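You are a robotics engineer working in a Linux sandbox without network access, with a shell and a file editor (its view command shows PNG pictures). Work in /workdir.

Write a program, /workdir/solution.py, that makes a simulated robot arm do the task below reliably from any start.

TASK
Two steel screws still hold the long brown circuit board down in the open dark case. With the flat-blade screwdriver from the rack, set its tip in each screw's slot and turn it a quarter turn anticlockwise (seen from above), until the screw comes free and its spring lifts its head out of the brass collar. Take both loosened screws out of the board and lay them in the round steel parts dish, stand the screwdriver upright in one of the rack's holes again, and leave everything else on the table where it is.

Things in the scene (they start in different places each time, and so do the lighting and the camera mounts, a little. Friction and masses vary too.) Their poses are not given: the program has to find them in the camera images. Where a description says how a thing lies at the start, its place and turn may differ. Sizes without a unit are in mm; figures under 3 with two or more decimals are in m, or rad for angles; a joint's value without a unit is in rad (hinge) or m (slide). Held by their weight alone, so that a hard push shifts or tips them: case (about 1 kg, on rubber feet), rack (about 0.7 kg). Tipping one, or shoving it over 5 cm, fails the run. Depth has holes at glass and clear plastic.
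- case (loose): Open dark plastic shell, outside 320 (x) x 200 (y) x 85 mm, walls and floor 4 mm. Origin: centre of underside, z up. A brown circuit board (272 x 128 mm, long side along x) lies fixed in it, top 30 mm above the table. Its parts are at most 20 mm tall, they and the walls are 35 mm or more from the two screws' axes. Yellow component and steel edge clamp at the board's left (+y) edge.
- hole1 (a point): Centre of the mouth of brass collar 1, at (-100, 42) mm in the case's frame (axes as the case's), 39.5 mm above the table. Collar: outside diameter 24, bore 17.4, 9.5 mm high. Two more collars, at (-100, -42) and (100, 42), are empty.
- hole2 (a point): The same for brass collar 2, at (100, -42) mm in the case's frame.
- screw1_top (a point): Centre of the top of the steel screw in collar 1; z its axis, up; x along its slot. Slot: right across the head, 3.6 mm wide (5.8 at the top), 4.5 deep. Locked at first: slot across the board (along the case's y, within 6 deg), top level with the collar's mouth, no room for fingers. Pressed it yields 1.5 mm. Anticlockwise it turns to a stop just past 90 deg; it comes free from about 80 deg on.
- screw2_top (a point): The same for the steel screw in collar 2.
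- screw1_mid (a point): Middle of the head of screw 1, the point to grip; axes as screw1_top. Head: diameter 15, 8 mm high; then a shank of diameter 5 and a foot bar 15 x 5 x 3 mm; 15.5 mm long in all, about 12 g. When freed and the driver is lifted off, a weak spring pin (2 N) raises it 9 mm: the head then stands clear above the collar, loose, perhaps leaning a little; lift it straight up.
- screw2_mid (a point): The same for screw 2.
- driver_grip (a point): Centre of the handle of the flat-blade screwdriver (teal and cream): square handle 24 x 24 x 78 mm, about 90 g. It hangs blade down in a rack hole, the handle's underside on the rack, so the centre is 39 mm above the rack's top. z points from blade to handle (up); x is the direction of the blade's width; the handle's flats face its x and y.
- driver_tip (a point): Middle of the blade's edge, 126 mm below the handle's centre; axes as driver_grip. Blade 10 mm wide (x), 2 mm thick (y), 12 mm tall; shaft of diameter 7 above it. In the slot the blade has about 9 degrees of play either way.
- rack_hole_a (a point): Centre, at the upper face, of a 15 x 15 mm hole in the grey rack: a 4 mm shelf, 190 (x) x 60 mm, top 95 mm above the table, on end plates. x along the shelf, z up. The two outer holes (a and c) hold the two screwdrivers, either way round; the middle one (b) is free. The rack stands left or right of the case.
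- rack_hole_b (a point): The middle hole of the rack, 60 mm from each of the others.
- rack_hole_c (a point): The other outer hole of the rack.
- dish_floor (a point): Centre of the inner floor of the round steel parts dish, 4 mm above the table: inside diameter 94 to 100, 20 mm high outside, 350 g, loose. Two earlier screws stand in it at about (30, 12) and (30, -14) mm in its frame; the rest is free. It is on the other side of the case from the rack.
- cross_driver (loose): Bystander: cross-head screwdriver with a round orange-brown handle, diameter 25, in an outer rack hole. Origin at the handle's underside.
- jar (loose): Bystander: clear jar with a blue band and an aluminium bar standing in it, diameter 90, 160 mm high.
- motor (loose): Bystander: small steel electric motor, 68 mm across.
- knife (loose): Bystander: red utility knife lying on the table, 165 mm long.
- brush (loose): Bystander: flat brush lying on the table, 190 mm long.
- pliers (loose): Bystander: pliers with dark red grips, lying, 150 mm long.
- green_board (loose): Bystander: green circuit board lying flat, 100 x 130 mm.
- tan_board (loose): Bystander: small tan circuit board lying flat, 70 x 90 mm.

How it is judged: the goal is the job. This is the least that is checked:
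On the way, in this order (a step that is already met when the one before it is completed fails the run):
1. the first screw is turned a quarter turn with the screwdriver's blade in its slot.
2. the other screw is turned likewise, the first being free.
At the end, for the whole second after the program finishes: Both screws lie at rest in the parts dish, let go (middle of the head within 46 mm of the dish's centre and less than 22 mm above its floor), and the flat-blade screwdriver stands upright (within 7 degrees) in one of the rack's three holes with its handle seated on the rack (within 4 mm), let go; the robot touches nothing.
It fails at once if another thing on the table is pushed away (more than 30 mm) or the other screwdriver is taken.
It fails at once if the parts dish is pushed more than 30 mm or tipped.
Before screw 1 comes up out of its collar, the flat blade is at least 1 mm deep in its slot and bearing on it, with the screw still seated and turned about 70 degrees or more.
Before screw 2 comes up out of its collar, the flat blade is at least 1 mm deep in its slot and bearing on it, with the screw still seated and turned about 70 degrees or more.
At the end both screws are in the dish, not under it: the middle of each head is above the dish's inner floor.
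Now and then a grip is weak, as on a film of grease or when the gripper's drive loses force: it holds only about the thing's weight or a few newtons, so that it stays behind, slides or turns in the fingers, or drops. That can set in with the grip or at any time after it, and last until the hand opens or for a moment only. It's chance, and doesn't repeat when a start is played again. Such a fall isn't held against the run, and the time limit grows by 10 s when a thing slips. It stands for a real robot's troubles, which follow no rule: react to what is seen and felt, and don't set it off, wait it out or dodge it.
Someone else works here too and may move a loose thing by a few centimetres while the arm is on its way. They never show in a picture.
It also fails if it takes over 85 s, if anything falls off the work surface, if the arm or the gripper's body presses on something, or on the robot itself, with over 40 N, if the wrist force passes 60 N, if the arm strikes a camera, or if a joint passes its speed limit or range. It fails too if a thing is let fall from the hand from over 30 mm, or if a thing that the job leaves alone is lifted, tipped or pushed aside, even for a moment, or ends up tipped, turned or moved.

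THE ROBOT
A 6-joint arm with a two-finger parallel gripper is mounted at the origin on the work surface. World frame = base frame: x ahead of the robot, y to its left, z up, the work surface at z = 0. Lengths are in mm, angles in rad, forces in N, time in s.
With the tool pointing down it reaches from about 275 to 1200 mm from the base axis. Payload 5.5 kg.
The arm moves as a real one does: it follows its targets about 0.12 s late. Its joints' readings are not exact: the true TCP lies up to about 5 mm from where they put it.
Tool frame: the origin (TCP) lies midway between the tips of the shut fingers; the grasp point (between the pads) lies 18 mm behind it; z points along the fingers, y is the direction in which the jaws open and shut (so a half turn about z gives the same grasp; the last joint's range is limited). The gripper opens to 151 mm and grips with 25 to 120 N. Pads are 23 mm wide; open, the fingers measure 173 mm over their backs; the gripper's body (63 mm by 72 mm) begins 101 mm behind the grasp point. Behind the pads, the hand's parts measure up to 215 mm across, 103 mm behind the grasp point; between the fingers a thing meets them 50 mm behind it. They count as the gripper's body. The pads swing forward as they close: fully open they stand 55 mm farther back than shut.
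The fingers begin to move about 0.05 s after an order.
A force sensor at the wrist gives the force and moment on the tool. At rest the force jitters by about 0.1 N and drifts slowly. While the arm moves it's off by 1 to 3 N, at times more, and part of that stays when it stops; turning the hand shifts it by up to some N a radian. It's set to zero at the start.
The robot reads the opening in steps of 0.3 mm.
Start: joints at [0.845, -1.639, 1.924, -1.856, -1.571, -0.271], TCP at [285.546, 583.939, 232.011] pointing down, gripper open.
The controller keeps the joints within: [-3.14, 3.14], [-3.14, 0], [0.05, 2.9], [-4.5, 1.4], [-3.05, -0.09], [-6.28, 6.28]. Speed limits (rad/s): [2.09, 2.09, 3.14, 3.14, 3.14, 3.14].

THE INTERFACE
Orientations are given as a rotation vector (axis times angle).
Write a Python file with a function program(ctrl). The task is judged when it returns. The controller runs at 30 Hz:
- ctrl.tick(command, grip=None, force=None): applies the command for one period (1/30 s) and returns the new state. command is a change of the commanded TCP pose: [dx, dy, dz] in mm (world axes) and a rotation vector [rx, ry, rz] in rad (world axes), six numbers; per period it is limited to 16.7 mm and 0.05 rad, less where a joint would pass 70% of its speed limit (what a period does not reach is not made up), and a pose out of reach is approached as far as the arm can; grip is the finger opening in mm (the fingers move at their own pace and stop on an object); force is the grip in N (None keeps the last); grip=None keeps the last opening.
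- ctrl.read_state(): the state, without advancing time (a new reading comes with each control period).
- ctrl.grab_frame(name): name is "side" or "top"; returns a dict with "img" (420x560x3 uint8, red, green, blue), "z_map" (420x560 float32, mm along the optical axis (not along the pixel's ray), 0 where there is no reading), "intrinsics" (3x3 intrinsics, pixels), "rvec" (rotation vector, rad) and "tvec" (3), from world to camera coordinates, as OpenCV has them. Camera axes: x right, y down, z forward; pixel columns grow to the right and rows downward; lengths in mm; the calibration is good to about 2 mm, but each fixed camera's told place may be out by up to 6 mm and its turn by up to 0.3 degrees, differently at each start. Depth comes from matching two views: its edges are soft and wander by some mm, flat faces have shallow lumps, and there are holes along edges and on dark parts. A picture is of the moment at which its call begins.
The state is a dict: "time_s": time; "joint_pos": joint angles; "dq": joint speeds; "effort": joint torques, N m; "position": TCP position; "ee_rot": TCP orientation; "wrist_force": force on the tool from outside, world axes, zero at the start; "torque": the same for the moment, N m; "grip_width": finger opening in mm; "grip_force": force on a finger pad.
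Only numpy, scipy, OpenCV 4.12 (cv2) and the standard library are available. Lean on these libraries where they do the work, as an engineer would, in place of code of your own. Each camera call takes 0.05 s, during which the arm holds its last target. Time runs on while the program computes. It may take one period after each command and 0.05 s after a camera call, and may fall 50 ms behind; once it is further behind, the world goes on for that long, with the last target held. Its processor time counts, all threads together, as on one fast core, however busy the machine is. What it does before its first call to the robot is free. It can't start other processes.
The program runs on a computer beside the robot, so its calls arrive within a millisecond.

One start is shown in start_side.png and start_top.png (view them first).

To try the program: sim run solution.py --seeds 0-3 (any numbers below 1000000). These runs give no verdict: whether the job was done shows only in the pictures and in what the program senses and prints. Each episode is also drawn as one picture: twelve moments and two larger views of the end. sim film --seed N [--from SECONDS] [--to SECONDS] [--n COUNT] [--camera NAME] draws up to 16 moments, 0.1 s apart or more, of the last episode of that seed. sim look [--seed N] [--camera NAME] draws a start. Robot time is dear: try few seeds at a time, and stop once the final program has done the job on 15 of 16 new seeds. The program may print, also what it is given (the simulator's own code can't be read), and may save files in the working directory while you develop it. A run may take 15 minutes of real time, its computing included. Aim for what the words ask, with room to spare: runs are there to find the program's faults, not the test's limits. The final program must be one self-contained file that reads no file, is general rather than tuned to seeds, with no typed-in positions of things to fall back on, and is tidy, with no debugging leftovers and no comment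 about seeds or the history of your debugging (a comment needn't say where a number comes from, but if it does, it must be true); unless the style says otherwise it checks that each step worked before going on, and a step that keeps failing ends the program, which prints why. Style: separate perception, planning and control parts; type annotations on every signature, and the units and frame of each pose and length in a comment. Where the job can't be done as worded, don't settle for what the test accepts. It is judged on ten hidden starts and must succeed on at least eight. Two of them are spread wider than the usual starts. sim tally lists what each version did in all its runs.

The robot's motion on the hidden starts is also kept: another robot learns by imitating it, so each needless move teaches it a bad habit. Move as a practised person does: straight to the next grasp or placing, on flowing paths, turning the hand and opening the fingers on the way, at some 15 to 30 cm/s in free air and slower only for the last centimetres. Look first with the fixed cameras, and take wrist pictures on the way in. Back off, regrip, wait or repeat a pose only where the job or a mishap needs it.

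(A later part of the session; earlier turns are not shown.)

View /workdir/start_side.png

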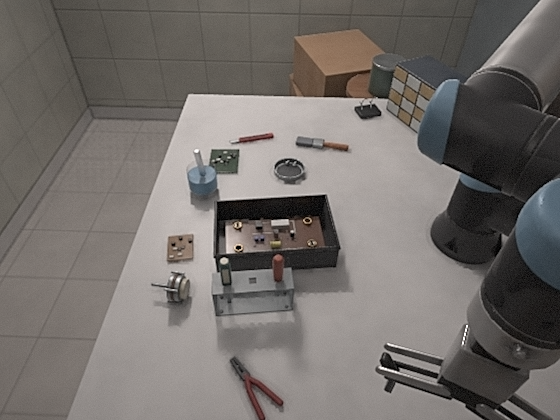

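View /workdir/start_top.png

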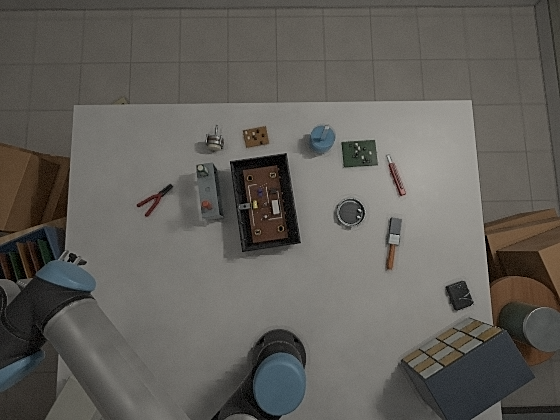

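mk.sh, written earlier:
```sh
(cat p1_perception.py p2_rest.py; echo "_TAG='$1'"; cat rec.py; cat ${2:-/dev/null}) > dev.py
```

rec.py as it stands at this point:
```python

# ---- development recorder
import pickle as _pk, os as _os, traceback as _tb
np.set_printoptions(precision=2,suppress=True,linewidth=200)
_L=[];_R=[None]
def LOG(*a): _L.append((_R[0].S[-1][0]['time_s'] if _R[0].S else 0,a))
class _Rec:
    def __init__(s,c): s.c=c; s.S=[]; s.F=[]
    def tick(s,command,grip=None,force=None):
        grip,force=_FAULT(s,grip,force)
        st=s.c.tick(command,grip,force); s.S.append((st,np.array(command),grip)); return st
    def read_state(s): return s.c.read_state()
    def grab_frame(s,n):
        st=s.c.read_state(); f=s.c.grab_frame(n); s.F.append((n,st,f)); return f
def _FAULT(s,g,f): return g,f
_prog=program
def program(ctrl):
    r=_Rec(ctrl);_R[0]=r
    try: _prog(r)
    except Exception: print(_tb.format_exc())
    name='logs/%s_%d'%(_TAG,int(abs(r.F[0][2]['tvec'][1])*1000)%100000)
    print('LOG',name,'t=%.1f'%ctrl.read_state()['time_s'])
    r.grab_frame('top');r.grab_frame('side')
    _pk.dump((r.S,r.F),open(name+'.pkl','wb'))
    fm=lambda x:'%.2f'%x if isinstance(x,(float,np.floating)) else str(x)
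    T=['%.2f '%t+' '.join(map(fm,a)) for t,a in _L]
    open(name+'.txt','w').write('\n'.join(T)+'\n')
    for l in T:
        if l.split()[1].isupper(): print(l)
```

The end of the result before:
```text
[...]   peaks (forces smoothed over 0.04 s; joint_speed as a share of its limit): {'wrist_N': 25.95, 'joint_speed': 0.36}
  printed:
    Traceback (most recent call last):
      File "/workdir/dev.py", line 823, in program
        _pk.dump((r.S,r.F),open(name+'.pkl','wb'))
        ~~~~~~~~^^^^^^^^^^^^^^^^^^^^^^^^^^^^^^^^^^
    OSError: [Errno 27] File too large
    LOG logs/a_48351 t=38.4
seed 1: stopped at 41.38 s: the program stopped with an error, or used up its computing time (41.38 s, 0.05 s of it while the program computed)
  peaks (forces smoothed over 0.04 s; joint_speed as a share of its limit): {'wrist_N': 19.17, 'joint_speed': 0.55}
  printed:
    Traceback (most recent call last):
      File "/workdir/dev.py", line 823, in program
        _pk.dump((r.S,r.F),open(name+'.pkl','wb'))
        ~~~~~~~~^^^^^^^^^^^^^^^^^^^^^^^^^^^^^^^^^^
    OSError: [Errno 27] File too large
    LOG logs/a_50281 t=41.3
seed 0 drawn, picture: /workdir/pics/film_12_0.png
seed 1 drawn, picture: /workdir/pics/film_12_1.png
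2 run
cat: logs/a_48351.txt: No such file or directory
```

View /workdir/pics/film_12_0.png

```bash
cd /workdir; ls -la logs; df -h . | tail -1; python3 - <<'E'
s=open('rec.py').read()
s=s.replace("""    _pk.dump((r.S,r.F),open(name+'.pkl','wb'))\n""","")
s+="""    _pk.dump(r.S,open(name+'.pkl','wb'))
    F=[(n,st,dict(f,z_map=(f['z_map']*8).clip(0,65535).astype(np.uint16))) for n,st,f in r.F]
    for i in range(0,len(F),20): _pk.dump(F[i:i+20],open(name+'.f%02d'%(i//20),'wb'))
"""
open('rec.py','w').write(s)
E
cat > ld.py <<'E'
import pickle,glob,numpy as np,cv2
np.set_printoptions(precision=2,suppress=True,linewidth=200)
def load(n):
    F=[]
    for p in sorted(glob.glob(f'logs/{n}.f*')): F+=[(a,s,dict(f,z_map=f['z_map'].astype(np.float32)/8)) for a,s,f in pickle.load(open(p,'rb'))]
    return pickle.load(open(f'logs/{n}.pkl','rb')),F
E
rm logs/a_*; sh mk.sh a; sim run dev.py --seeds 1; cat logs/a_50281.txt
```

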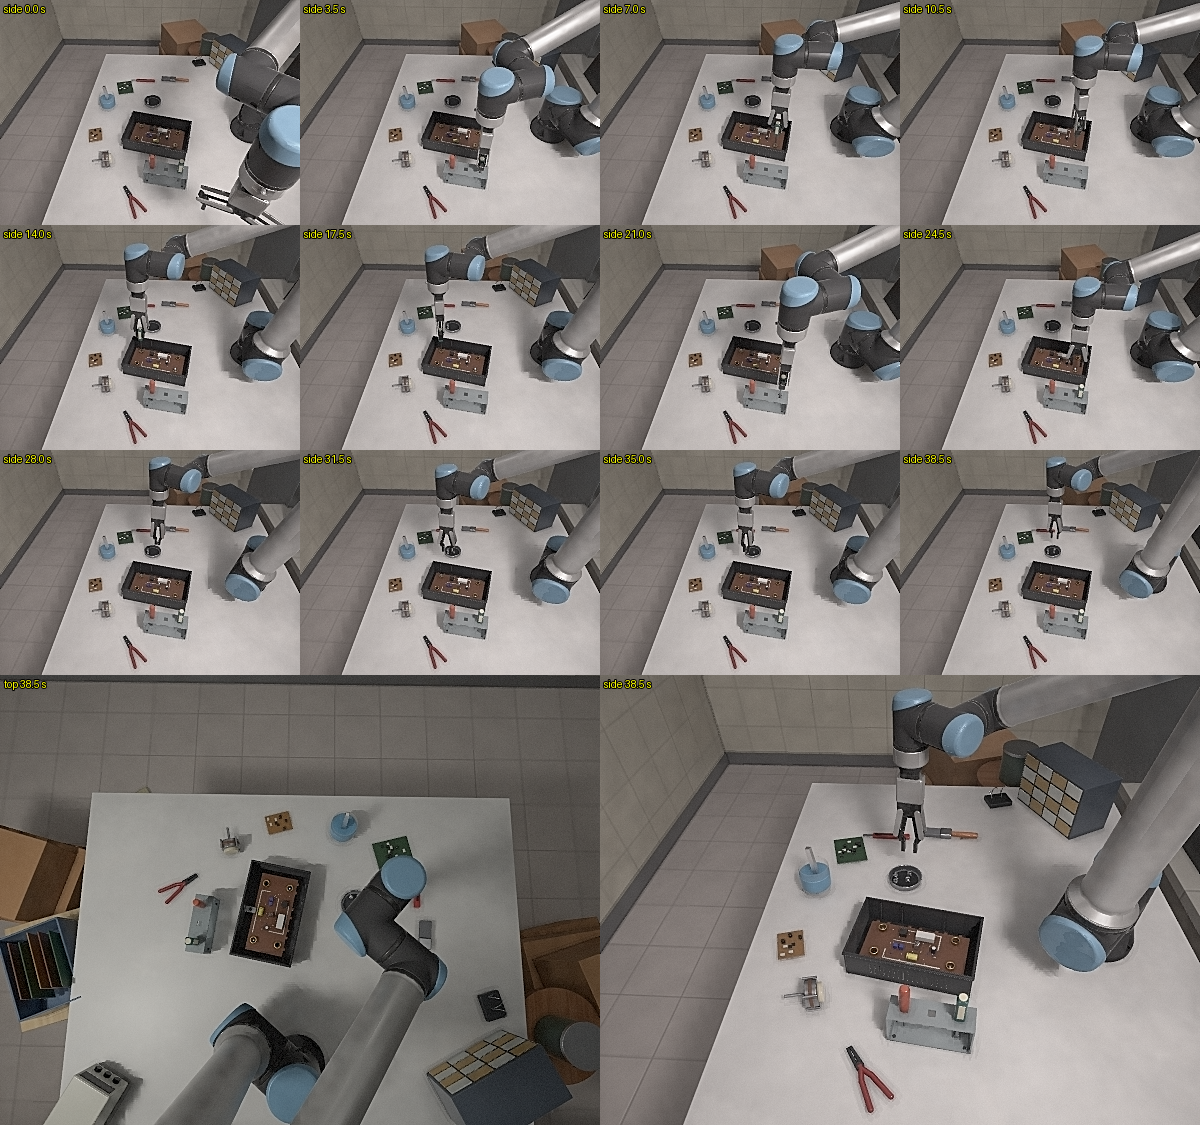

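```text
total 208948
drwxr-xr-x 2 agent agent     4096 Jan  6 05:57 .
drwxr-xr-x 5 agent agent     4096 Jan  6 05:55 ..
-rw-r--r-- 1 agent agent 67108864 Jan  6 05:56 a_48351.pkl
-rw-r--r-- 1 agent agent 67108864 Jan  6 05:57 a_50281.pkl
-rw-r--r-- 1 agent agent 39823648 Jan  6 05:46 e1_48351.pkl
-rw-r--r-- 1 agent agent 39908774 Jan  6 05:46 e1_50281.pkl
/dev/vda        252G  2.1G   80G   3% /
seed 1: ran (43.36 s, 0.12 s of it while the program computed)
  peaks (forces smoothed over 0.04 s; joint_speed as a share of its limit): {'wrist_N': 15.15, 'joint_speed': 0.55}
  printed:
    LOG logs/a_50281 t=41.9
seed 1 drawn, picture: /workdir/pics/film_13_1.png
1 run
0.00 offset [ 0.29  0.53 -1.44]
2.62 rack False 0.65 [ 0.97 -3.98]
2.98 rack True 0.50 [5.7  2.26]
3.36 rack False 0.35 [2.24 1.17]
3.64 rack True 0.59 [1.69 1.29]
4.19 offset [ 4.02  1.27 -0.51]
5.04 offset [ 4.2  -0.17 -1.08]
5.46 gripped 21.91 [ 0.22  0.34  5.56 -0.01 -0.09 -0.  ] [ 353.35 -335.18  118.51   -0.02    0.  ] [ 353.16 -333.73  119.08   -0.02    0.  ]
6.86 case 0.62 [-0.04  0.41 -0.12  0.04]
7.24 case 0.62 [-0.03  0.21 -0.1  -0.1 ]
7.59 case 0.63 [-0.02  0.35 -0.14 -0.21]
7.88 case 0.63 [ 0.02  0.31 -0.09 -0.18]
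8.43 offset [3.06 2.23 0.11]
8.43 handle [1.79 1.19]
9.01 seat 43.41 [-0.34 -1.56] [ 0.09  0.1  -0.32] [-0.03  0.03]
9.04 seat 42.94 [-0.33 -1.55] [ 0.29 -0.   -0.41] [-0.02  0.02]
9.07 seat 42.52 [-0.32 -1.55] [ 0.21 -0.14 -0.22] [-0.03  0.03]
9.11 seat 42.19 [-0.33 -1.54] [ 0.38 -0.32 -0.17] [-0.04  0.01]
9.14 seat 41.91 [-0.36 -1.54] [0.44 0.06 0.04] [-0.03  0.02]
9.18 seat 41.72 [-0.32 -1.54] [ 0.54 -0.21 -0.02] [-0.03 -0.  ]
9.21 seat 41.61 [-0.34 -1.53] [ 0.19 -0.16  0.16] [-0.01  0.01]
9.24 seat 41.49 [-0.32 -1.54] [0.29 0.06 0.23] [-0.06  0.01]
9.28 seat 41.43 [-0.27 -1.56] [0.28 0.09 0.1 ] [-0.04  0.  ]
9.31 seat 41.29 [-0.26 -1.58] [0.36 0.21 0.11] [-0.01  0.02]
9.34 seat 41.07 [-0.27 -1.56] [ 0.1  -0.03  0.19] [-0.01  0.01]
9.38 seat 40.80 [-0.3  -1.55] [ 0.13 -0.44  0.2 ] [-0.04  0.02]
9.41 seat 40.46 [-0.32 -1.55] [0.25 0.26 0.14] [-0.03  0.  ]
9.44 seat 40.14 [-0.3  -1.54] [0.14 0.   0.12] [-0.04  0.02]
9.47 seat 39.83 [-0.32 -1.53] [ 0.37 -0.11  0.15] [-0.03  0.02]
9.51 seat 39.48 [-0.32 -1.56] [ 0.32 -0.05  0.06] [-0.05  0.  ]
9.54 seat 39.17 [-0.33 -1.52] [0.51 0.25 0.11] [-0.04  0.02]
9.57 seat 38.82 [-0.32 -1.53] [0.65 0.31 0.57] [0.05 0.04]
9.61 seat 38.49 [-0.28 -1.55] [0.55 0.3  0.33] [0.2  0.06]
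9.64 seat 38.19 [-0.3  -1.53] [0.69 0.06 0.23] [0.28 0.08]
9.68 seat 37.84 [-0.29 -1.54] [0.92 0.33 0.18] [0.28 0.09]
9.71 seat 37.51 [-0.27 -1.54] [0.79 0.38 0.38] [0.31 0.09]
9.74 seat 37.18 [-0.28 -1.51] [0.77 0.18 0.78] [0.32 0.09]
9.78 seat 36.82 [-0.27 -1.5 ] [0.31 0.24 0.56] [0.32 0.07]
9.81 seat 36.49 [-0.23 -1.51] [0.45 0.   0.46] [0.28 0.09]
9.84 seat 36.17 [-0.2  -1.52] [0.4  0.13 0.46] [0.28 0.08]
9.88 seat 35.87 [-0.2  -1.52] [0.02 0.14 1.71] [0.27 0.08]
9.91 seat 35.54 [-0.2 -1.5] [-0.08 -0.01  1.7 ] [-0.09 -0.03]
9.94 seat 35.22 [-0.12 -1.54] [-0.13  0.13  1.62] [-0.11  0.03]
9.97 seat 34.97 [-0.13 -1.51] [-0.08  0.15  1.51] [-0.15  0.04]
10.01 seat 34.64 [-0.07 -1.53] [0.01 0.03 1.61] [-0.17  0.05]
10.04 seat 34.44 [-0.1  -1.53] [ 0.22 -0.24  1.99] [-0.19  0.05]
10.07 seat 34.16 [-0.05 -1.55] [-0.31  0.12  5.6 ] [-0.21  0.06]
10.11 seat 33.95 [ 0.05 -1.6 ] [-1.23  0.46  8.28] [-0.83  0.27]
10.14 turn 0.38 0.32 33.71 [0.1  0.01] 8.28 [-1.6   0.54] -1.54
10.18 turn 1.15 0.37 33.66 [0.12 0.  ] 9.77 [-2.23  0.75] 4.83
10.21 turn 2.29 0.58 33.63 [0.12 0.02] 10.31 [-2.09  0.83] -2.17
10.24 turn 3.82 1.05 33.68 [0.13 0.01] 10.05 [-1.62  0.73] -8.41
10.28 turn 5.73 1.82 33.72 [0.03 0.04] 9.58 [-1.48  0.66] -3.78
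10.31 turn 7.83 2.93 33.76 [-0.04  0.08] 8.59 [-0.97  0.41] -0.69
10.34 turn 9.93 4.38 33.80 [-0.12  0.11] 7.61 [-0.35  0.15] -3.28
10.38 turn 12.03 6.08 33.86 [-0.15  0.08] 6.99 [-0.03 -0.05] -1.27
10.41 turn 14.13 7.96 33.87 [-0.22  0.15] 6.44 [ 0.29 -0.12] 5.59
10.44 turn 16.23 9.94 33.89 [-0.28  0.15] 5.96 [ 0.42 -0.11] 6.63
10.47 turn 18.33 11.96 33.89 [-0.29  0.14] 6.59 [ 0.22 -0.17] 10.11
10.51 turn 20.44 14.02 33.87 [-0.32  0.17] 5.60 [ 0.43 -0.09] 8.91
10.54 turn 22.54 16.10 33.89 [-0.31  0.17] 5.54 [ 0.17 -0.13] 12.47
10.57 turn 24.64 18.19 33.88 [-0.31  0.15] 4.98 [0.44 0.05] 11.70
10.61 turn 26.74 20.28 33.90 [-0.26  0.14] 5.26 [0.29 0.01] 15.43
10.64 turn 28.84 22.38 33.86 [-0.28  0.15] 5.35 [ 0.07 -0.03] 10.86
10.68 turn 30.94 24.48 33.85 [-0.28  0.13] 5.88 [-0.12 -0.11] 15.29
10.71 turn 33.04 26.58 33.86 [-0.28  0.14] 6.26 [-0.22 -0.15] 17.61
10.74 turn 35.14 28.68 33.85 [-0.26  0.14] 6.78 [-0.25 -0.17] 23.16
10.78 turn 37.24 30.77 33.83 [-0.27  0.11] 6.34 [-0.25 -0.2 ] 19.42
10.81 turn 39.34 32.88 33.88 [-0.25  0.08] 6.52 [-0.21 -0.2 ] 27.14
10.84 turn 41.44 34.97 33.87 [-0.27  0.07] 6.01 [-0.17 -0.18] 29.70
10.88 turn 43.54 37.08 33.87 [-0.28  0.07] 6.41 [-0.13 -0.19] 30.56
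10.91 turn 45.65 39.18 33.90 [-0.27  0.04] 6.19 [-0.1  -0.22] 27.37
10.94 turn 47.75 41.28 33.87 [-0.29  0.07] 6.21 [-0.1  -0.23] 30.06
10.97 turn 49.85 43.38 33.88 [-0.32  0.05] 6.47 [-0.05 -0.24] 32.91
11.01 turn 51.95 45.48 33.91 [-0.29  0.05] 6.70 [-0.04 -0.25] 32.84
11.04 turn 54.05 47.58 33.87 [-0.33  0.05] 5.79 [-0.03 -0.25] 34.02
11.07 turn 56.15 49.69 33.87 [-0.34  0.05] 6.09 [-0.03 -0.2 ] 36.05
11.11 turn 58.25 51.79 33.91 [-0.31  0.02] 6.45 [-0.   -0.23] 36.04
11.14 turn 60.35 53.89 33.91 [-0.32  0.01] 5.79 [-0.02 -0.22] 35.23
11.18 turn 62.45 55.98 33.86 [-0.37 -0.01] 5.34 [ 0.01 -0.22] 38.01
11.21 turn 64.55 58.09 33.88 [-0.36  0.01] 6.15 [ 0.04 -0.23] 33.01
11.24 turn 66.65 60.19 33.89 [-0.36 -0.02] 6.04 [ 0.   -0.22] 37.94
11.28 turn 68.75 62.29 33.88 [-0.35 -0.04] 5.66 [ 0.01 -0.21] 36.31
11.31 turn 70.86 64.39 33.85 [-0.38 -0.02] 5.74 [ 0.02 -0.21] 43.60
11.34 turn 72.96 66.49 33.88 [-0.34 -0.05] 5.96 [ 0.02 -0.22] 50.75
11.38 turn 75.06 68.59 33.87 [-0.35 -0.05] 5.90 [ 0.03 -0.22] 53.34
11.41 turn 77.16 70.69 33.88 [-0.36 -0.07] 6.08 [ 0.04 -0.23] 47.22
11.44 turn 79.26 72.79 33.88 [-0.33 -0.1 ] 5.13 [ 0.06 -0.2 ] 55.20
11.47 turn 81.36 74.89 33.85 [-0.35 -0.08] 5.46 [ 0.06 -0.22] 45.91
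11.51 turn 83.33 77.00 33.87 [-0.33 -0.11] 5.40 [ 0.08 -0.22] 53.37
11.54 turn 85.11 79.08 33.87 [-0.31 -0.12] 5.43 [ 0.08 -0.21] 62.68
11.57 turn 86.73 81.10 33.89 [-0.3  -0.13] 6.03 [ 0.08 -0.21] 57.71
11.61 turn 88.18 83.01 33.86 [-0.3  -0.14] 5.79 [ 0.08 -0.2 ] 60.59
11.64 turn 89.50 84.79 33.86 [-0.3  -0.14] 5.84 [ 0.11 -0.19] 57.60
11.68 turn 90.70 86.43 33.86 [-0.29 -0.16] 6.12 [ 0.11 -0.19] 56.37
11.71 turn 91.78 87.93 33.84 [-0.28 -0.15] 5.73 [ 0.11 -0.18] 57.72
11.74 turn 92.75 89.29 33.87 [-0.27 -0.19] 5.79 [ 0.12 -0.18] 66.52
11.78 turn 93.64 90.53 33.86 [-0.25 -0.19] 6.14 [ 0.12 -0.21] 46.59
11.81 turn 94.43 91.65 33.86 [-0.25 -0.19] 5.85 [ 0.1  -0.16] 56.41
11.84 turn 95.16 92.66 33.88 [-0.23 -0.22] 6.00 [ 0.15 -0.3 ] 44.84
11.88 turn 95.83 93.58 33.87 [-0.22 -0.24] 6.69 [ 0.18 -0.43] 56.44
11.91 turn 96.49 94.42 33.83 [-0.27 -0.26] 6.30 [ 0.18 -0.48] 52.07
11.94 turn 97.16 95.19 33.87 [-0.23 -0.27] 6.25 [ 0.2  -0.53] 51.32
11.97 turn 97.83 95.91 33.86 [-0.22 -0.31] 6.16 [ 0.24 -0.63] 52.99
12.01 turn 98.50 96.61 33.87 [-0.22 -0.31] 6.12 [ 0.24 -0.69] 53.86
12.04 turn 99.17 97.30 33.87 [-0.21 -0.36] 5.90 [ 0.25 -0.68] 52.48
12.07 turn 99.84 97.98 33.88 [-0.17 -0.4 ] 5.91 [ 0.28 -0.8 ] 55.56
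12.11 turn 100.50 98.65 33.86 [-0.21 -0.42] 5.60 [ 0.3  -0.85] 50.65
12.14 turn 101.17 99.32 33.87 [-0.18 -0.49] 5.49 [ 0.31 -0.89] 53.34
12.18 turn 101.84 99.99 33.87 [-0.14 -0.49] 5.61 [ 0.33 -0.9 ] 46.37
12.21 turn 102.51 100.66 33.87 [-0.13 -0.57] 5.72 [ 0.36 -0.99] 49.13
12.24 turn 103.18 101.33 33.88 [-0.1 -0.6] 6.16 [ 0.36 -0.98] 60.38
12.28 turn 103.85 102.00 33.87 [-0.08 -0.65] 6.29 [ 0.38 -1.  ] 57.17
12.31 turn 104.52 102.67 33.90 [-0.05 -0.71] 5.88 [ 0.4  -1.07] 57.12
12.34 turn 105.18 103.34 33.88 [-0.05 -0.75] 6.10 [ 0.45 -1.07] 56.07
12.38 turn 105.85 104.01 33.86 [-0.03 -0.78] 5.80 [ 0.43 -1.05] 54.38
12.41 turn 106.52 104.68 33.88 [-0.   -0.85] 5.68 [ 0.46 -1.11] 51.99
12.44 turn 107.19 105.35 33.89 [ 0.03 -0.91] 6.26 [ 0.48 -1.12] 50.77
12.47 turn 107.86 106.01 33.85 [ 0.02 -0.96] 6.32 [ 0.51 -1.17] 60.38
12.51 turn 108.53 106.68 33.85 [ 0.07 -1.01] 6.14 [ 0.52 -1.16] 52.77
12.54 turn 109.19 107.35 33.87 [ 0.07 -1.08] 6.64 [ 0.54 -1.08] 49.39
12.57 turn 109.86 108.02 33.84 [ 0.08 -1.12] 6.12 [ 0.5  -0.99] 49.94
12.61 turn 110.53 108.68 33.89 [ 0.15 -1.18] 6.36 [ 0.47 -0.9 ] 57.27
12.64 turn 111.20 109.35 33.88 [ 0.17 -1.21] 6.13 [ 0.45 -0.8 ] 55.92
12.68 turn 111.87 110.02 33.86 [ 0.18 -1.25] 6.15 [ 0.43 -0.74] 46.54
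12.71 turn 112.54 110.69 33.85 [ 0.18 -1.29] 6.54 [ 0.41 -0.65] 42.88
12.74 turn 113.21 111.36 33.90 [ 0.23 -1.34] 6.44 [ 0.38 -0.59] 39.93
12.78 turn 113.87 112.03 33.86 [ 0.23 -1.37] 6.33 [ 0.35 -0.55] 39.96
12.81 turn 114.54 112.70 33.88 [ 0.23 -1.38] 5.86 [ 0.36 -0.52] 38.09
12.84 lift 33.88 5.62 [ 0.34 -0.48] 26.12
12.88 lift 33.89 5.52 [ 0.35 -0.45] 31.31
12.91 lift 33.87 5.42 [ 0.35 -0.43] 22.52
12.94 lift 33.91 5.55 [ 0.31 -0.4 ] 33.78
12.97 lift 33.90 5.42 [ 0.33 -0.38] 31.57
13.01 lift 33.92 4.99 [ 0.43 -0.44] 33.21
13.04 lift 34.01 3.59 [ 0.66 -0.6 ] 36.86
13.07 lift 34.11 1.59 [ 0.77 -0.73] 41.07
13.11 lift 34.28 0.52 [ 0.45 -0.14] 43.52
13.14 lift 34.63 0.55 [ 0.4  -0.17] 39.88
13.18 lift 35.18 0.33 [ 0.37 -0.2 ] 34.51
13.21 lift 35.91 0.90 [ 0.32 -0.17] 42.45
13.24 lift 36.73 0.35 [ 0.27 -0.14] 49.97
13.28 lift 37.65 0.25 [ 0.21 -0.14] 50.56
13.31 lift 38.62 0.58 [ 0.03 -0.05] 69.06
13.34 lift 39.60 0.54 [ 0.   -0.05] 73.86
13.38 lift 40.57 0.51 [-0.   -0.04] 69.55
14.11 case 0.61 [-0.07  0.65 -0.27 -0.23]
14.49 case 0.63 [-0.06  0.07 -0.08 -0.01]
14.84 case 0.62 [-0.05  0.61 -0.24 -0.2 ]
15.12 case 0.62 [-0.23  0.13 -0.23  0.14]
15.68 offset [ 1.45  2.46 -1.14]
15.68 handle [1.27 2.68]
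16.23 seat 43.78 [-0.29 -1.56] [-0.18  0.28  0.14] [-0.01  0.03]
16.26 seat 43.29 [-0.32 -1.55] [0.09 0.28 0.08] [-0.01  0.02]
16.29 seat 42.79 [-0.33 -1.54] [0.19 0.46 0.07] [-0.    0.05]
16.32 seat 42.39 [-0.34 -1.55] [0.33 0.46 0.01] [-0.02  0.04]
16.36 seat 42.06 [-0.34 -1.55] [ 0.11  0.25 -0.18] [-0.02  0.03]
16.39 seat 41.81 [-0.37 -1.55] [ 0.1   0.28 -0.17] [-0.02  0.04]
16.43 seat 41.62 [-0.33 -1.55] [ 0.25 -0.02 -0.12] [0.   0.03]
16.46 seat 41.53 [-0.32 -1.54] [0.09 0.04 0.06] [-0.02  0.03]
16.49 seat 41.42 [-0.32 -1.54] [-0.05  0.27  0.37] [-0.02  0.03]
16.52 seat 41.26 [-0.29 -1.53] [ 0.09  0.24 -0.1 ] [-0.    0.04]
16.56 seat 41.03 [-0.29 -1.56] [ 0.12  0.21 -0.29] [-0.01  0.03]
16.59 seat 40.77 [-0.3  -1.53] [0.11 0.3  0.1 ] [-0.    0.04]
16.62 seat 40.46 [-0.31 -1.53] [0.13 0.35 0.2 ] [-0.01  0.03]
16.66 seat 40.15 [-0.3  -1.54] [0.08 0.43 0.13] [-0.  0.]
16.69 seat 39.81 [-0.34 -1.52] [0.18 0.13 0.42] [0.   0.02]
16.73 seat 39.48 [-0.31 -1.55] [-0.14  0.42  0.26] [-0.01  0.02]
16.76 seat 39.16 [-0.3  -1.53] [0.05 0.18 0.16] [-0.    0.04]
16.79 seat 38.83 [-0.31 -1.55] [-0.    0.23  0.18] [-0.01  0.03]
16.82 seat 38.49 [-0.34 -1.53] [-0.08  0.12 -0.02] [-0.    0.03]
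16.86 seat 38.12 [-0.32 -1.52] [ 0.17  0.43 -0.02] [-0.02  0.03]
16.89 seat 37.80 [-0.32 -1.52] [0.37 0.33 0.06] [-0.01  0.05]
16.93 seat 37.48 [-0.31 -1.54] [0.16 0.28 0.01] [-0.01  0.03]
16.96 seat 37.17 [-0.34 -1.49] [0.24 0.14 0.14] [-0.    0.03]
16.99 seat 36.79 [-0.33 -1.53] [-0.17  0.15  1.03] [-0.01  0.04]
17.02 seat 36.45 [-0.27 -1.53] [-0.12  0.11  1.77] [-0.11  0.  ]
17.06 seat 36.18 [-0.21 -1.55] [-0.04 -0.    1.96] [-0.1  -0.04]
17.09 seat 35.92 [-0.2  -1.54] [-0.03  0.08  1.66] [-0.14 -0.02]
17.12 seat 35.63 [-0.19 -1.55] [-0.08  0.49  1.9 ] [-0.16 -0.01]
17.16 seat 35.34 [-0.2  -1.56] [0.09 0.45 2.05] [-0.18  0.  ]
17.19 seat 35.09 [-0.21 -1.55] [-0.45  0.78  3.5 ] [-0.17 -0.  ]
17.23 seat 34.83 [-0.15 -1.58] [-0.95  0.83  6.21] [-0.64  0.1 ]
17.26 seat 34.69 [-0.06 -1.6 ] [-1.46  0.66  8.07] [-1.2   0.31]
17.29 turn 0.38 0.32 34.51 [ 0.06 -0.  ] 8.07 [-1.83  0.51] 0.48
17.32 turn 1.15 0.37 34.49 [ 0.12 -0.02] 8.84 [-1.59  0.58] -8.56
17.36 turn 2.29 0.58 34.49 [ 0.07 -0.01] 8.97 [-1.84  0.56] -3.78
17.39 turn 3.82 1.05 34.50 [0.03 0.01] 8.83 [-1.74  0.56] -13.00
17.43 turn 5.73 1.82 34.55 [-0.03  0.04] 8.20 [-1.46  0.5 ] -5.84
17.46 turn 7.83 2.93 34.57 [-0.09  0.04] 7.49 [-0.83  0.31] -3.98
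17.49 turn 9.93 4.38 34.65 [-0.13  0.05] 7.54 [-0.32  0.11] -3.07
17.52 turn 12.03 6.09 34.61 [-0.22  0.09] 6.47 [-0.01 -0.01] -5.53
17.56 turn 14.13 7.96 34.63 [-0.28  0.12] 6.31 [ 0.06 -0.05] -2.64
17.59 turn 16.23 9.94 34.63 [-0.32  0.12] 5.70 [ 0.04 -0.09] 0.76
17.62 turn 18.33 11.96 34.66 [-0.32  0.1 ] 5.91 [-0.03 -0.12] -0.91
17.66 turn 20.44 14.02 34.62 [-0.38  0.09] 5.99 [-0.17 -0.11] 4.61
17.69 turn 22.54 16.10 34.64 [-0.36  0.09] 5.75 [-0.19 -0.14] 3.25
17.73 turn 24.64 18.19 34.66 [-0.35  0.08] 5.79 [-0.14 -0.11] 10.36
17.76 turn 26.74 20.28 34.65 [-0.36  0.07] 6.11 [-0.12 -0.13] 8.48
17.79 turn 28.84 22.38 34.66 [-0.37  0.07] 6.23 [-0.14 -0.12] 15.85
17.82 turn 30.94 24.48 34.63 [-0.38  0.06] 6.11 [-0.09 -0.14] 17.43
17.86 turn 33.04 26.58 34.65 [-0.39  0.06] 5.96 [-0.09 -0.12] 16.70
17.89 turn 35.14 28.68 34.67 [-0.37  0.04] 6.55 [-0.07 -0.15] 15.05
17.93 turn 37.24 30.78 34.67 [-0.38  0.05] 6.36 [-0.06 -0.13] 8.70
17.96 turn 39.34 32.88 34.69 [-0.37  0.05] 6.02 [-0.06 -0.13] 15.29
17.99 turn 41.44 34.98 34.66 [-0.42  0.02] 5.30 [-0.05 -0.12] 12.35
18.02 turn 43.54 37.08 34.65 [-0.41  0.04] 5.87 [-0.05 -0.11] 18.72
18.06 turn 45.65 39.18 34.63 [-0.42  0.02] 5.71 [-0.04 -0.12] 26.01
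18.09 turn 47.75 41.28 34.64 [-0.42  0.02] 5.88 [-0.04 -0.12] 27.66
18.12 turn 49.85 43.38 34.65 [-0.42  0.01] 6.09 [-0.04 -0.13] 27.04
18.16 turn 51.95 45.48 34.70 [-0.39  0.  ] 6.31 [-0.03 -0.15] 22.47
18.19 turn 54.05 47.58 34.69 [-0.38 -0.01] 6.25 [-0.03 -0.15] 25.06
18.23 turn 56.15 49.68 34.66 [-0.41  0.01] 6.68 [ 0.01 -0.15] 22.05
18.26 turn 58.25 51.79 34.66 [-0.43  0.  ] 6.32 [-0.01 -0.13] 38.57
18.29 turn 60.35 53.88 34.63 [-0.44 -0.01] 6.09 [-0.01 -0.11] 36.55
18.32 turn 62.45 55.98 34.64 [-0.46 -0.04] 5.47 [ 0.02 -0.12] 21.13
18.36 turn 64.55 58.08 34.64 [-0.44 -0.02] 5.98 [ 0.04 -0.15] 39.73
18.39 turn 66.65 60.19 34.63 [-0.46 -0.03] 5.91 [ 0.05 -0.14] 37.57
18.43 turn 68.75 62.29 34.68 [-0.41 -0.03] 5.76 [ 0.05 -0.13] 37.86
18.46 turn 70.86 64.39 34.67 [-0.42 -0.04] 5.88 [ 0.04 -0.13] 41.63
18.49 turn 72.96 66.49 34.66 [-0.43 -0.08] 5.90 [ 0.04 -0.13] 42.82
18.52 turn 75.06 68.59 34.65 [-0.42 -0.06] 6.15 [ 0.07 -0.13] 39.51
18.56 turn 77.16 70.69 34.63 [-0.46 -0.07] 6.40 [ 0.07 -0.13] 43.26
18.59 turn 79.26 72.79 34.63 [-0.41 -0.09] 5.71 [ 0.06 -0.12] 50.24
18.62 turn 81.36 74.90 34.67 [-0.4  -0.06] 5.53 [ 0.08 -0.11] 45.80
18.66 turn 83.33 77.00 34.64 [-0.41 -0.08] 5.58 [ 0.08 -0.11] 43.58
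18.69 turn 85.11 79.08 34.63 [-0.42 -0.07] 5.80 [ 0.1  -0.13] 55.21
18.73 turn 86.73 81.10 34.64 [-0.4  -0.09] 6.01 [ 0.11 -0.12] 46.29
18.76 turn 88.18 83.01 34.66 [-0.39 -0.12] 5.90 [ 0.1  -0.13] 49.61
18.79 turn 89.50 84.79 34.64 [-0.38 -0.11] 6.17 [ 0.13 -0.11] 58.37
18.82 turn 90.70 86.43 34.64 [-0.37 -0.12] 6.07 [ 0.11 -0.12] 56.45
18.86 turn 91.78 87.92 34.62 [-0.37 -0.14] 6.25 [ 0.13 -0.11] 49.34
18.89 turn 92.75 89.29 34.64 [-0.37 -0.13] 6.41 [ 0.15 -0.1 ] 49.56
18.93 turn 93.64 90.52 34.68 [-0.34 -0.15] 6.32 [ 0.12 -0.08] 52.56
18.96 turn 94.43 91.64 34.64 [-0.39 -0.15] 6.15 [ 0.15 -0.08] 45.54
18.99 turn 95.16 92.66 34.66 [-0.36 -0.16] 5.77 [ 0.14 -0.08] 48.60
19.02 turn 95.83 93.59 34.69 [-0.35 -0.15] 5.73 [ 0.16 -0.12] 54.15
19.06 turn 96.49 94.42 34.65 [-0.36 -0.15] 5.85 [ 0.15 -0.16] 52.95
19.09 turn 97.16 95.19 34.68 [-0.3  -0.17] 5.41 [ 0.17 -0.2 ] 52.20
19.12 turn 97.83 95.91 34.66 [-0.32 -0.19] 5.62 [ 0.18 -0.28] 54.97
19.16 turn 98.50 96.61 34.63 [-0.33 -0.19] 5.36 [ 0.18 -0.37] 54.05
19.19 turn 99.17 97.30 34.64 [-0.28 -0.21] 5.72 [ 0.19 -0.44] 50.51
19.23 turn 99.84 97.98 34.68 [-0.25 -0.25] 5.90 [ 0.2  -0.48] 51.86
19.26 turn 100.50 98.65 34.64 [-0.27 -0.29] 5.97 [ 0.23 -0.56] 54.38
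19.29 turn 101.17 99.32 34.64 [-0.24 -0.29] 5.80 [ 0.24 -0.64] 60.76
19.32 turn 101.84 99.99 34.63 [-0.24 -0.3 ] 5.38 [ 0.24 -0.67] 54.65
19.36 turn 102.51 100.66 34.67 [-0.21 -0.36] 5.77 [ 0.26 -0.76] 56.06
19.39 turn 103.18 101.33 34.65 [-0.22 -0.4 ] 5.63 [ 0.3  -0.79] 53.31
19.43 turn 103.85 102.00 34.63 [-0.18 -0.43] 5.61 [ 0.31 -0.87] 51.21
19.46 turn 104.52 102.67 34.63 [-0.19 -0.46] 6.03 [ 0.32 -0.88] 41.46
19.49 turn 105.18 103.34 34.65 [-0.14 -0.47] 6.04 [ 0.36 -0.95] 41.45
19.52 turn 105.85 104.00 34.65 [-0.11 -0.58] 6.25 [ 0.38 -0.97] 44.32
19.56 turn 106.52 104.68 34.63 [-0.12 -0.6 ] 5.72 [ 0.38 -0.97] 48.43
19.59 turn 107.19 105.34 34.65 [-0.08 -0.66] 5.79 [ 0.45 -1.04] 51.20
19.62 turn 107.86 106.01 34.63 [-0.07 -0.72] 5.89 [ 0.45 -1.04] 52.94
19.66 turn 108.53 106.68 34.64 [-0.04 -0.77] 5.97 [ 0.48 -1.09] 50.75
19.69 turn 109.19 107.35 34.63 [-0.05 -0.8 ] 6.21 [ 0.49 -1.  ] 44.03
19.73 turn 109.86 108.02 34.64 [ 0.   -0.84] 6.36 [ 0.44 -0.91] 44.92
19.76 turn 110.53 108.69 34.65 [ 0.03 -0.88] 5.83 [ 0.42 -0.82] 45.24
19.79 turn 111.20 109.36 34.65 [ 0.05 -0.91] 5.92 [ 0.39 -0.71] 33.14
19.82 turn 111.87 110.02 34.64 [ 0.06 -0.95] 5.84 [ 0.39 -0.65] 31.40
19.86 turn 112.54 110.69 34.62 [ 0.06 -0.97] 6.08 [ 0.36 -0.58] 26.07
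19.89 turn 113.21 111.36 34.61 [ 0.09 -1.03] 5.77 [ 0.32 -0.54] 30.59
19.93 turn 113.87 112.03 34.64 [ 0.11 -1.05] 5.88 [ 0.34 -0.49] 28.65
19.96 turn 114.54 112.70 34.63 [ 0.13 -1.08] 5.67 [ 0.33 -0.44] 29.38
19.99 lift 34.64 6.14 [ 0.33 -0.39] 24.00
20.02 lift 34.63 5.97 [ 0.32 -0.36] 26.66
20.06 lift 34.62 6.29 [ 0.3  -0.35] 26.88
20.09 lift 34.62 5.93 [ 0.28 -0.31] 26.29
20.12 lift 34.63 6.04 [ 0.3  -0.31] 25.30
20.16 lift 34.65 5.48 [ 0.37 -0.34] 32.05
20.19 lift 34.72 4.19 [ 0.58 -0.49] 26.84
20.23 lift 34.83 2.40 [ 0.81 -0.7 ] 33.21
20.26 lift 35.00 0.35 [ 0.58 -0.22] 36.81
20.29 lift 35.33 -0.21 [ 0.46 -0.14] 40.74
20.32 lift 35.81 -0.10 [ 0.39 -0.17] 35.77
20.36 lift 36.53 -0.08 [ 0.31 -0.18] 45.22
20.39 lift 37.38 0.33 [ 0.31 -0.14] 50.77
20.43 lift 38.24 -0.40 [ 0.24 -0.14] 46.64
20.46 lift 39.25 0.00 [ 0.11 -0.12] 67.47
20.49 lift 40.22 0.33 [ 0.02 -0.02] 62.48
20.52 lift 41.22 0.64 [ 0.   -0.01] 67.74
21.66 rack False 0.16 [-60.25 -79.74]
22.04 rack True 0.53 [3.58 1.09]
22.43 rack False 0.12 [ 4.91 13.23]
22.68 rack True 0.59 [ 3.78 -0.1 ]
24.43 insert False [-0.83 -0.21 -0.76 -0.09  0.07 -0.  ] 8.68
25.89 case 0.63 [0.33 0.61 0.24 0.22]
26.27 case 0.62 [0.22 0.32 0.19 0.19]
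26.66 case 0.62 [0.13 0.25 0.12 0.19]
26.91 case 0.60 [0.21 0.13 0.22 0.22]
27.36 offset [2.23 2.17 0.42]
28.21 offset [ 2.54  1.29 -0.24]
28.21 at [421.69  57.58  41.67]
28.69 screw 10.62 [-0.37 -0.17  2.55  0.02  0.18  0.  ]
29.96 dish False 0.17 [-6.41 42.52]
30.31 dish True 0.86 [ 2.99 -3.29]
30.69 dish False 0.31 [ 0.78 -0.86]
30.94 dish True 0.80 [ 1.88 -3.51]
32.29 offset [0.93 1.99 0.18]
32.29 laid True [477.02 342.57  13.57] [-1.64 -1.1  15.54 -0.34  0.75  0.  ] 10.62
33.81 case 0.43 [0.27 0.27 0.22 0.04]
34.16 case 0.45 [0.3  0.02 0.32 0.13]
34.54 case 0.61 [0.24 0.02 0.27 0.14]
34.79 case 0.64 [0.31 0.1  0.37 0.37]
35.24 offset [ 2.34  3.06 -0.34]
36.09 offset [ 2.42  2.7  -0.49]
36.09 at [633.36  11.52  42.19]
36.58 screw 10.62 [ 0.2  -0.13  0.73  0.03 -0.07 -0.01]
38.01 dish False 0.45 [-0.05  2.23]
38.39 dish True 0.83 [ 3.31 -3.32]
38.74 dish False 0.16 [ 56.36 -48.88]
39.02 dish True 0.81 [ 2.49 -3.54]
40.81 offset [ 1.36  1.75 -0.29]
40.81 laid False [481.41 315.06   8.55] [ 0.24  0.04  0.58 -0.    0.    0.  ] 0.00
```

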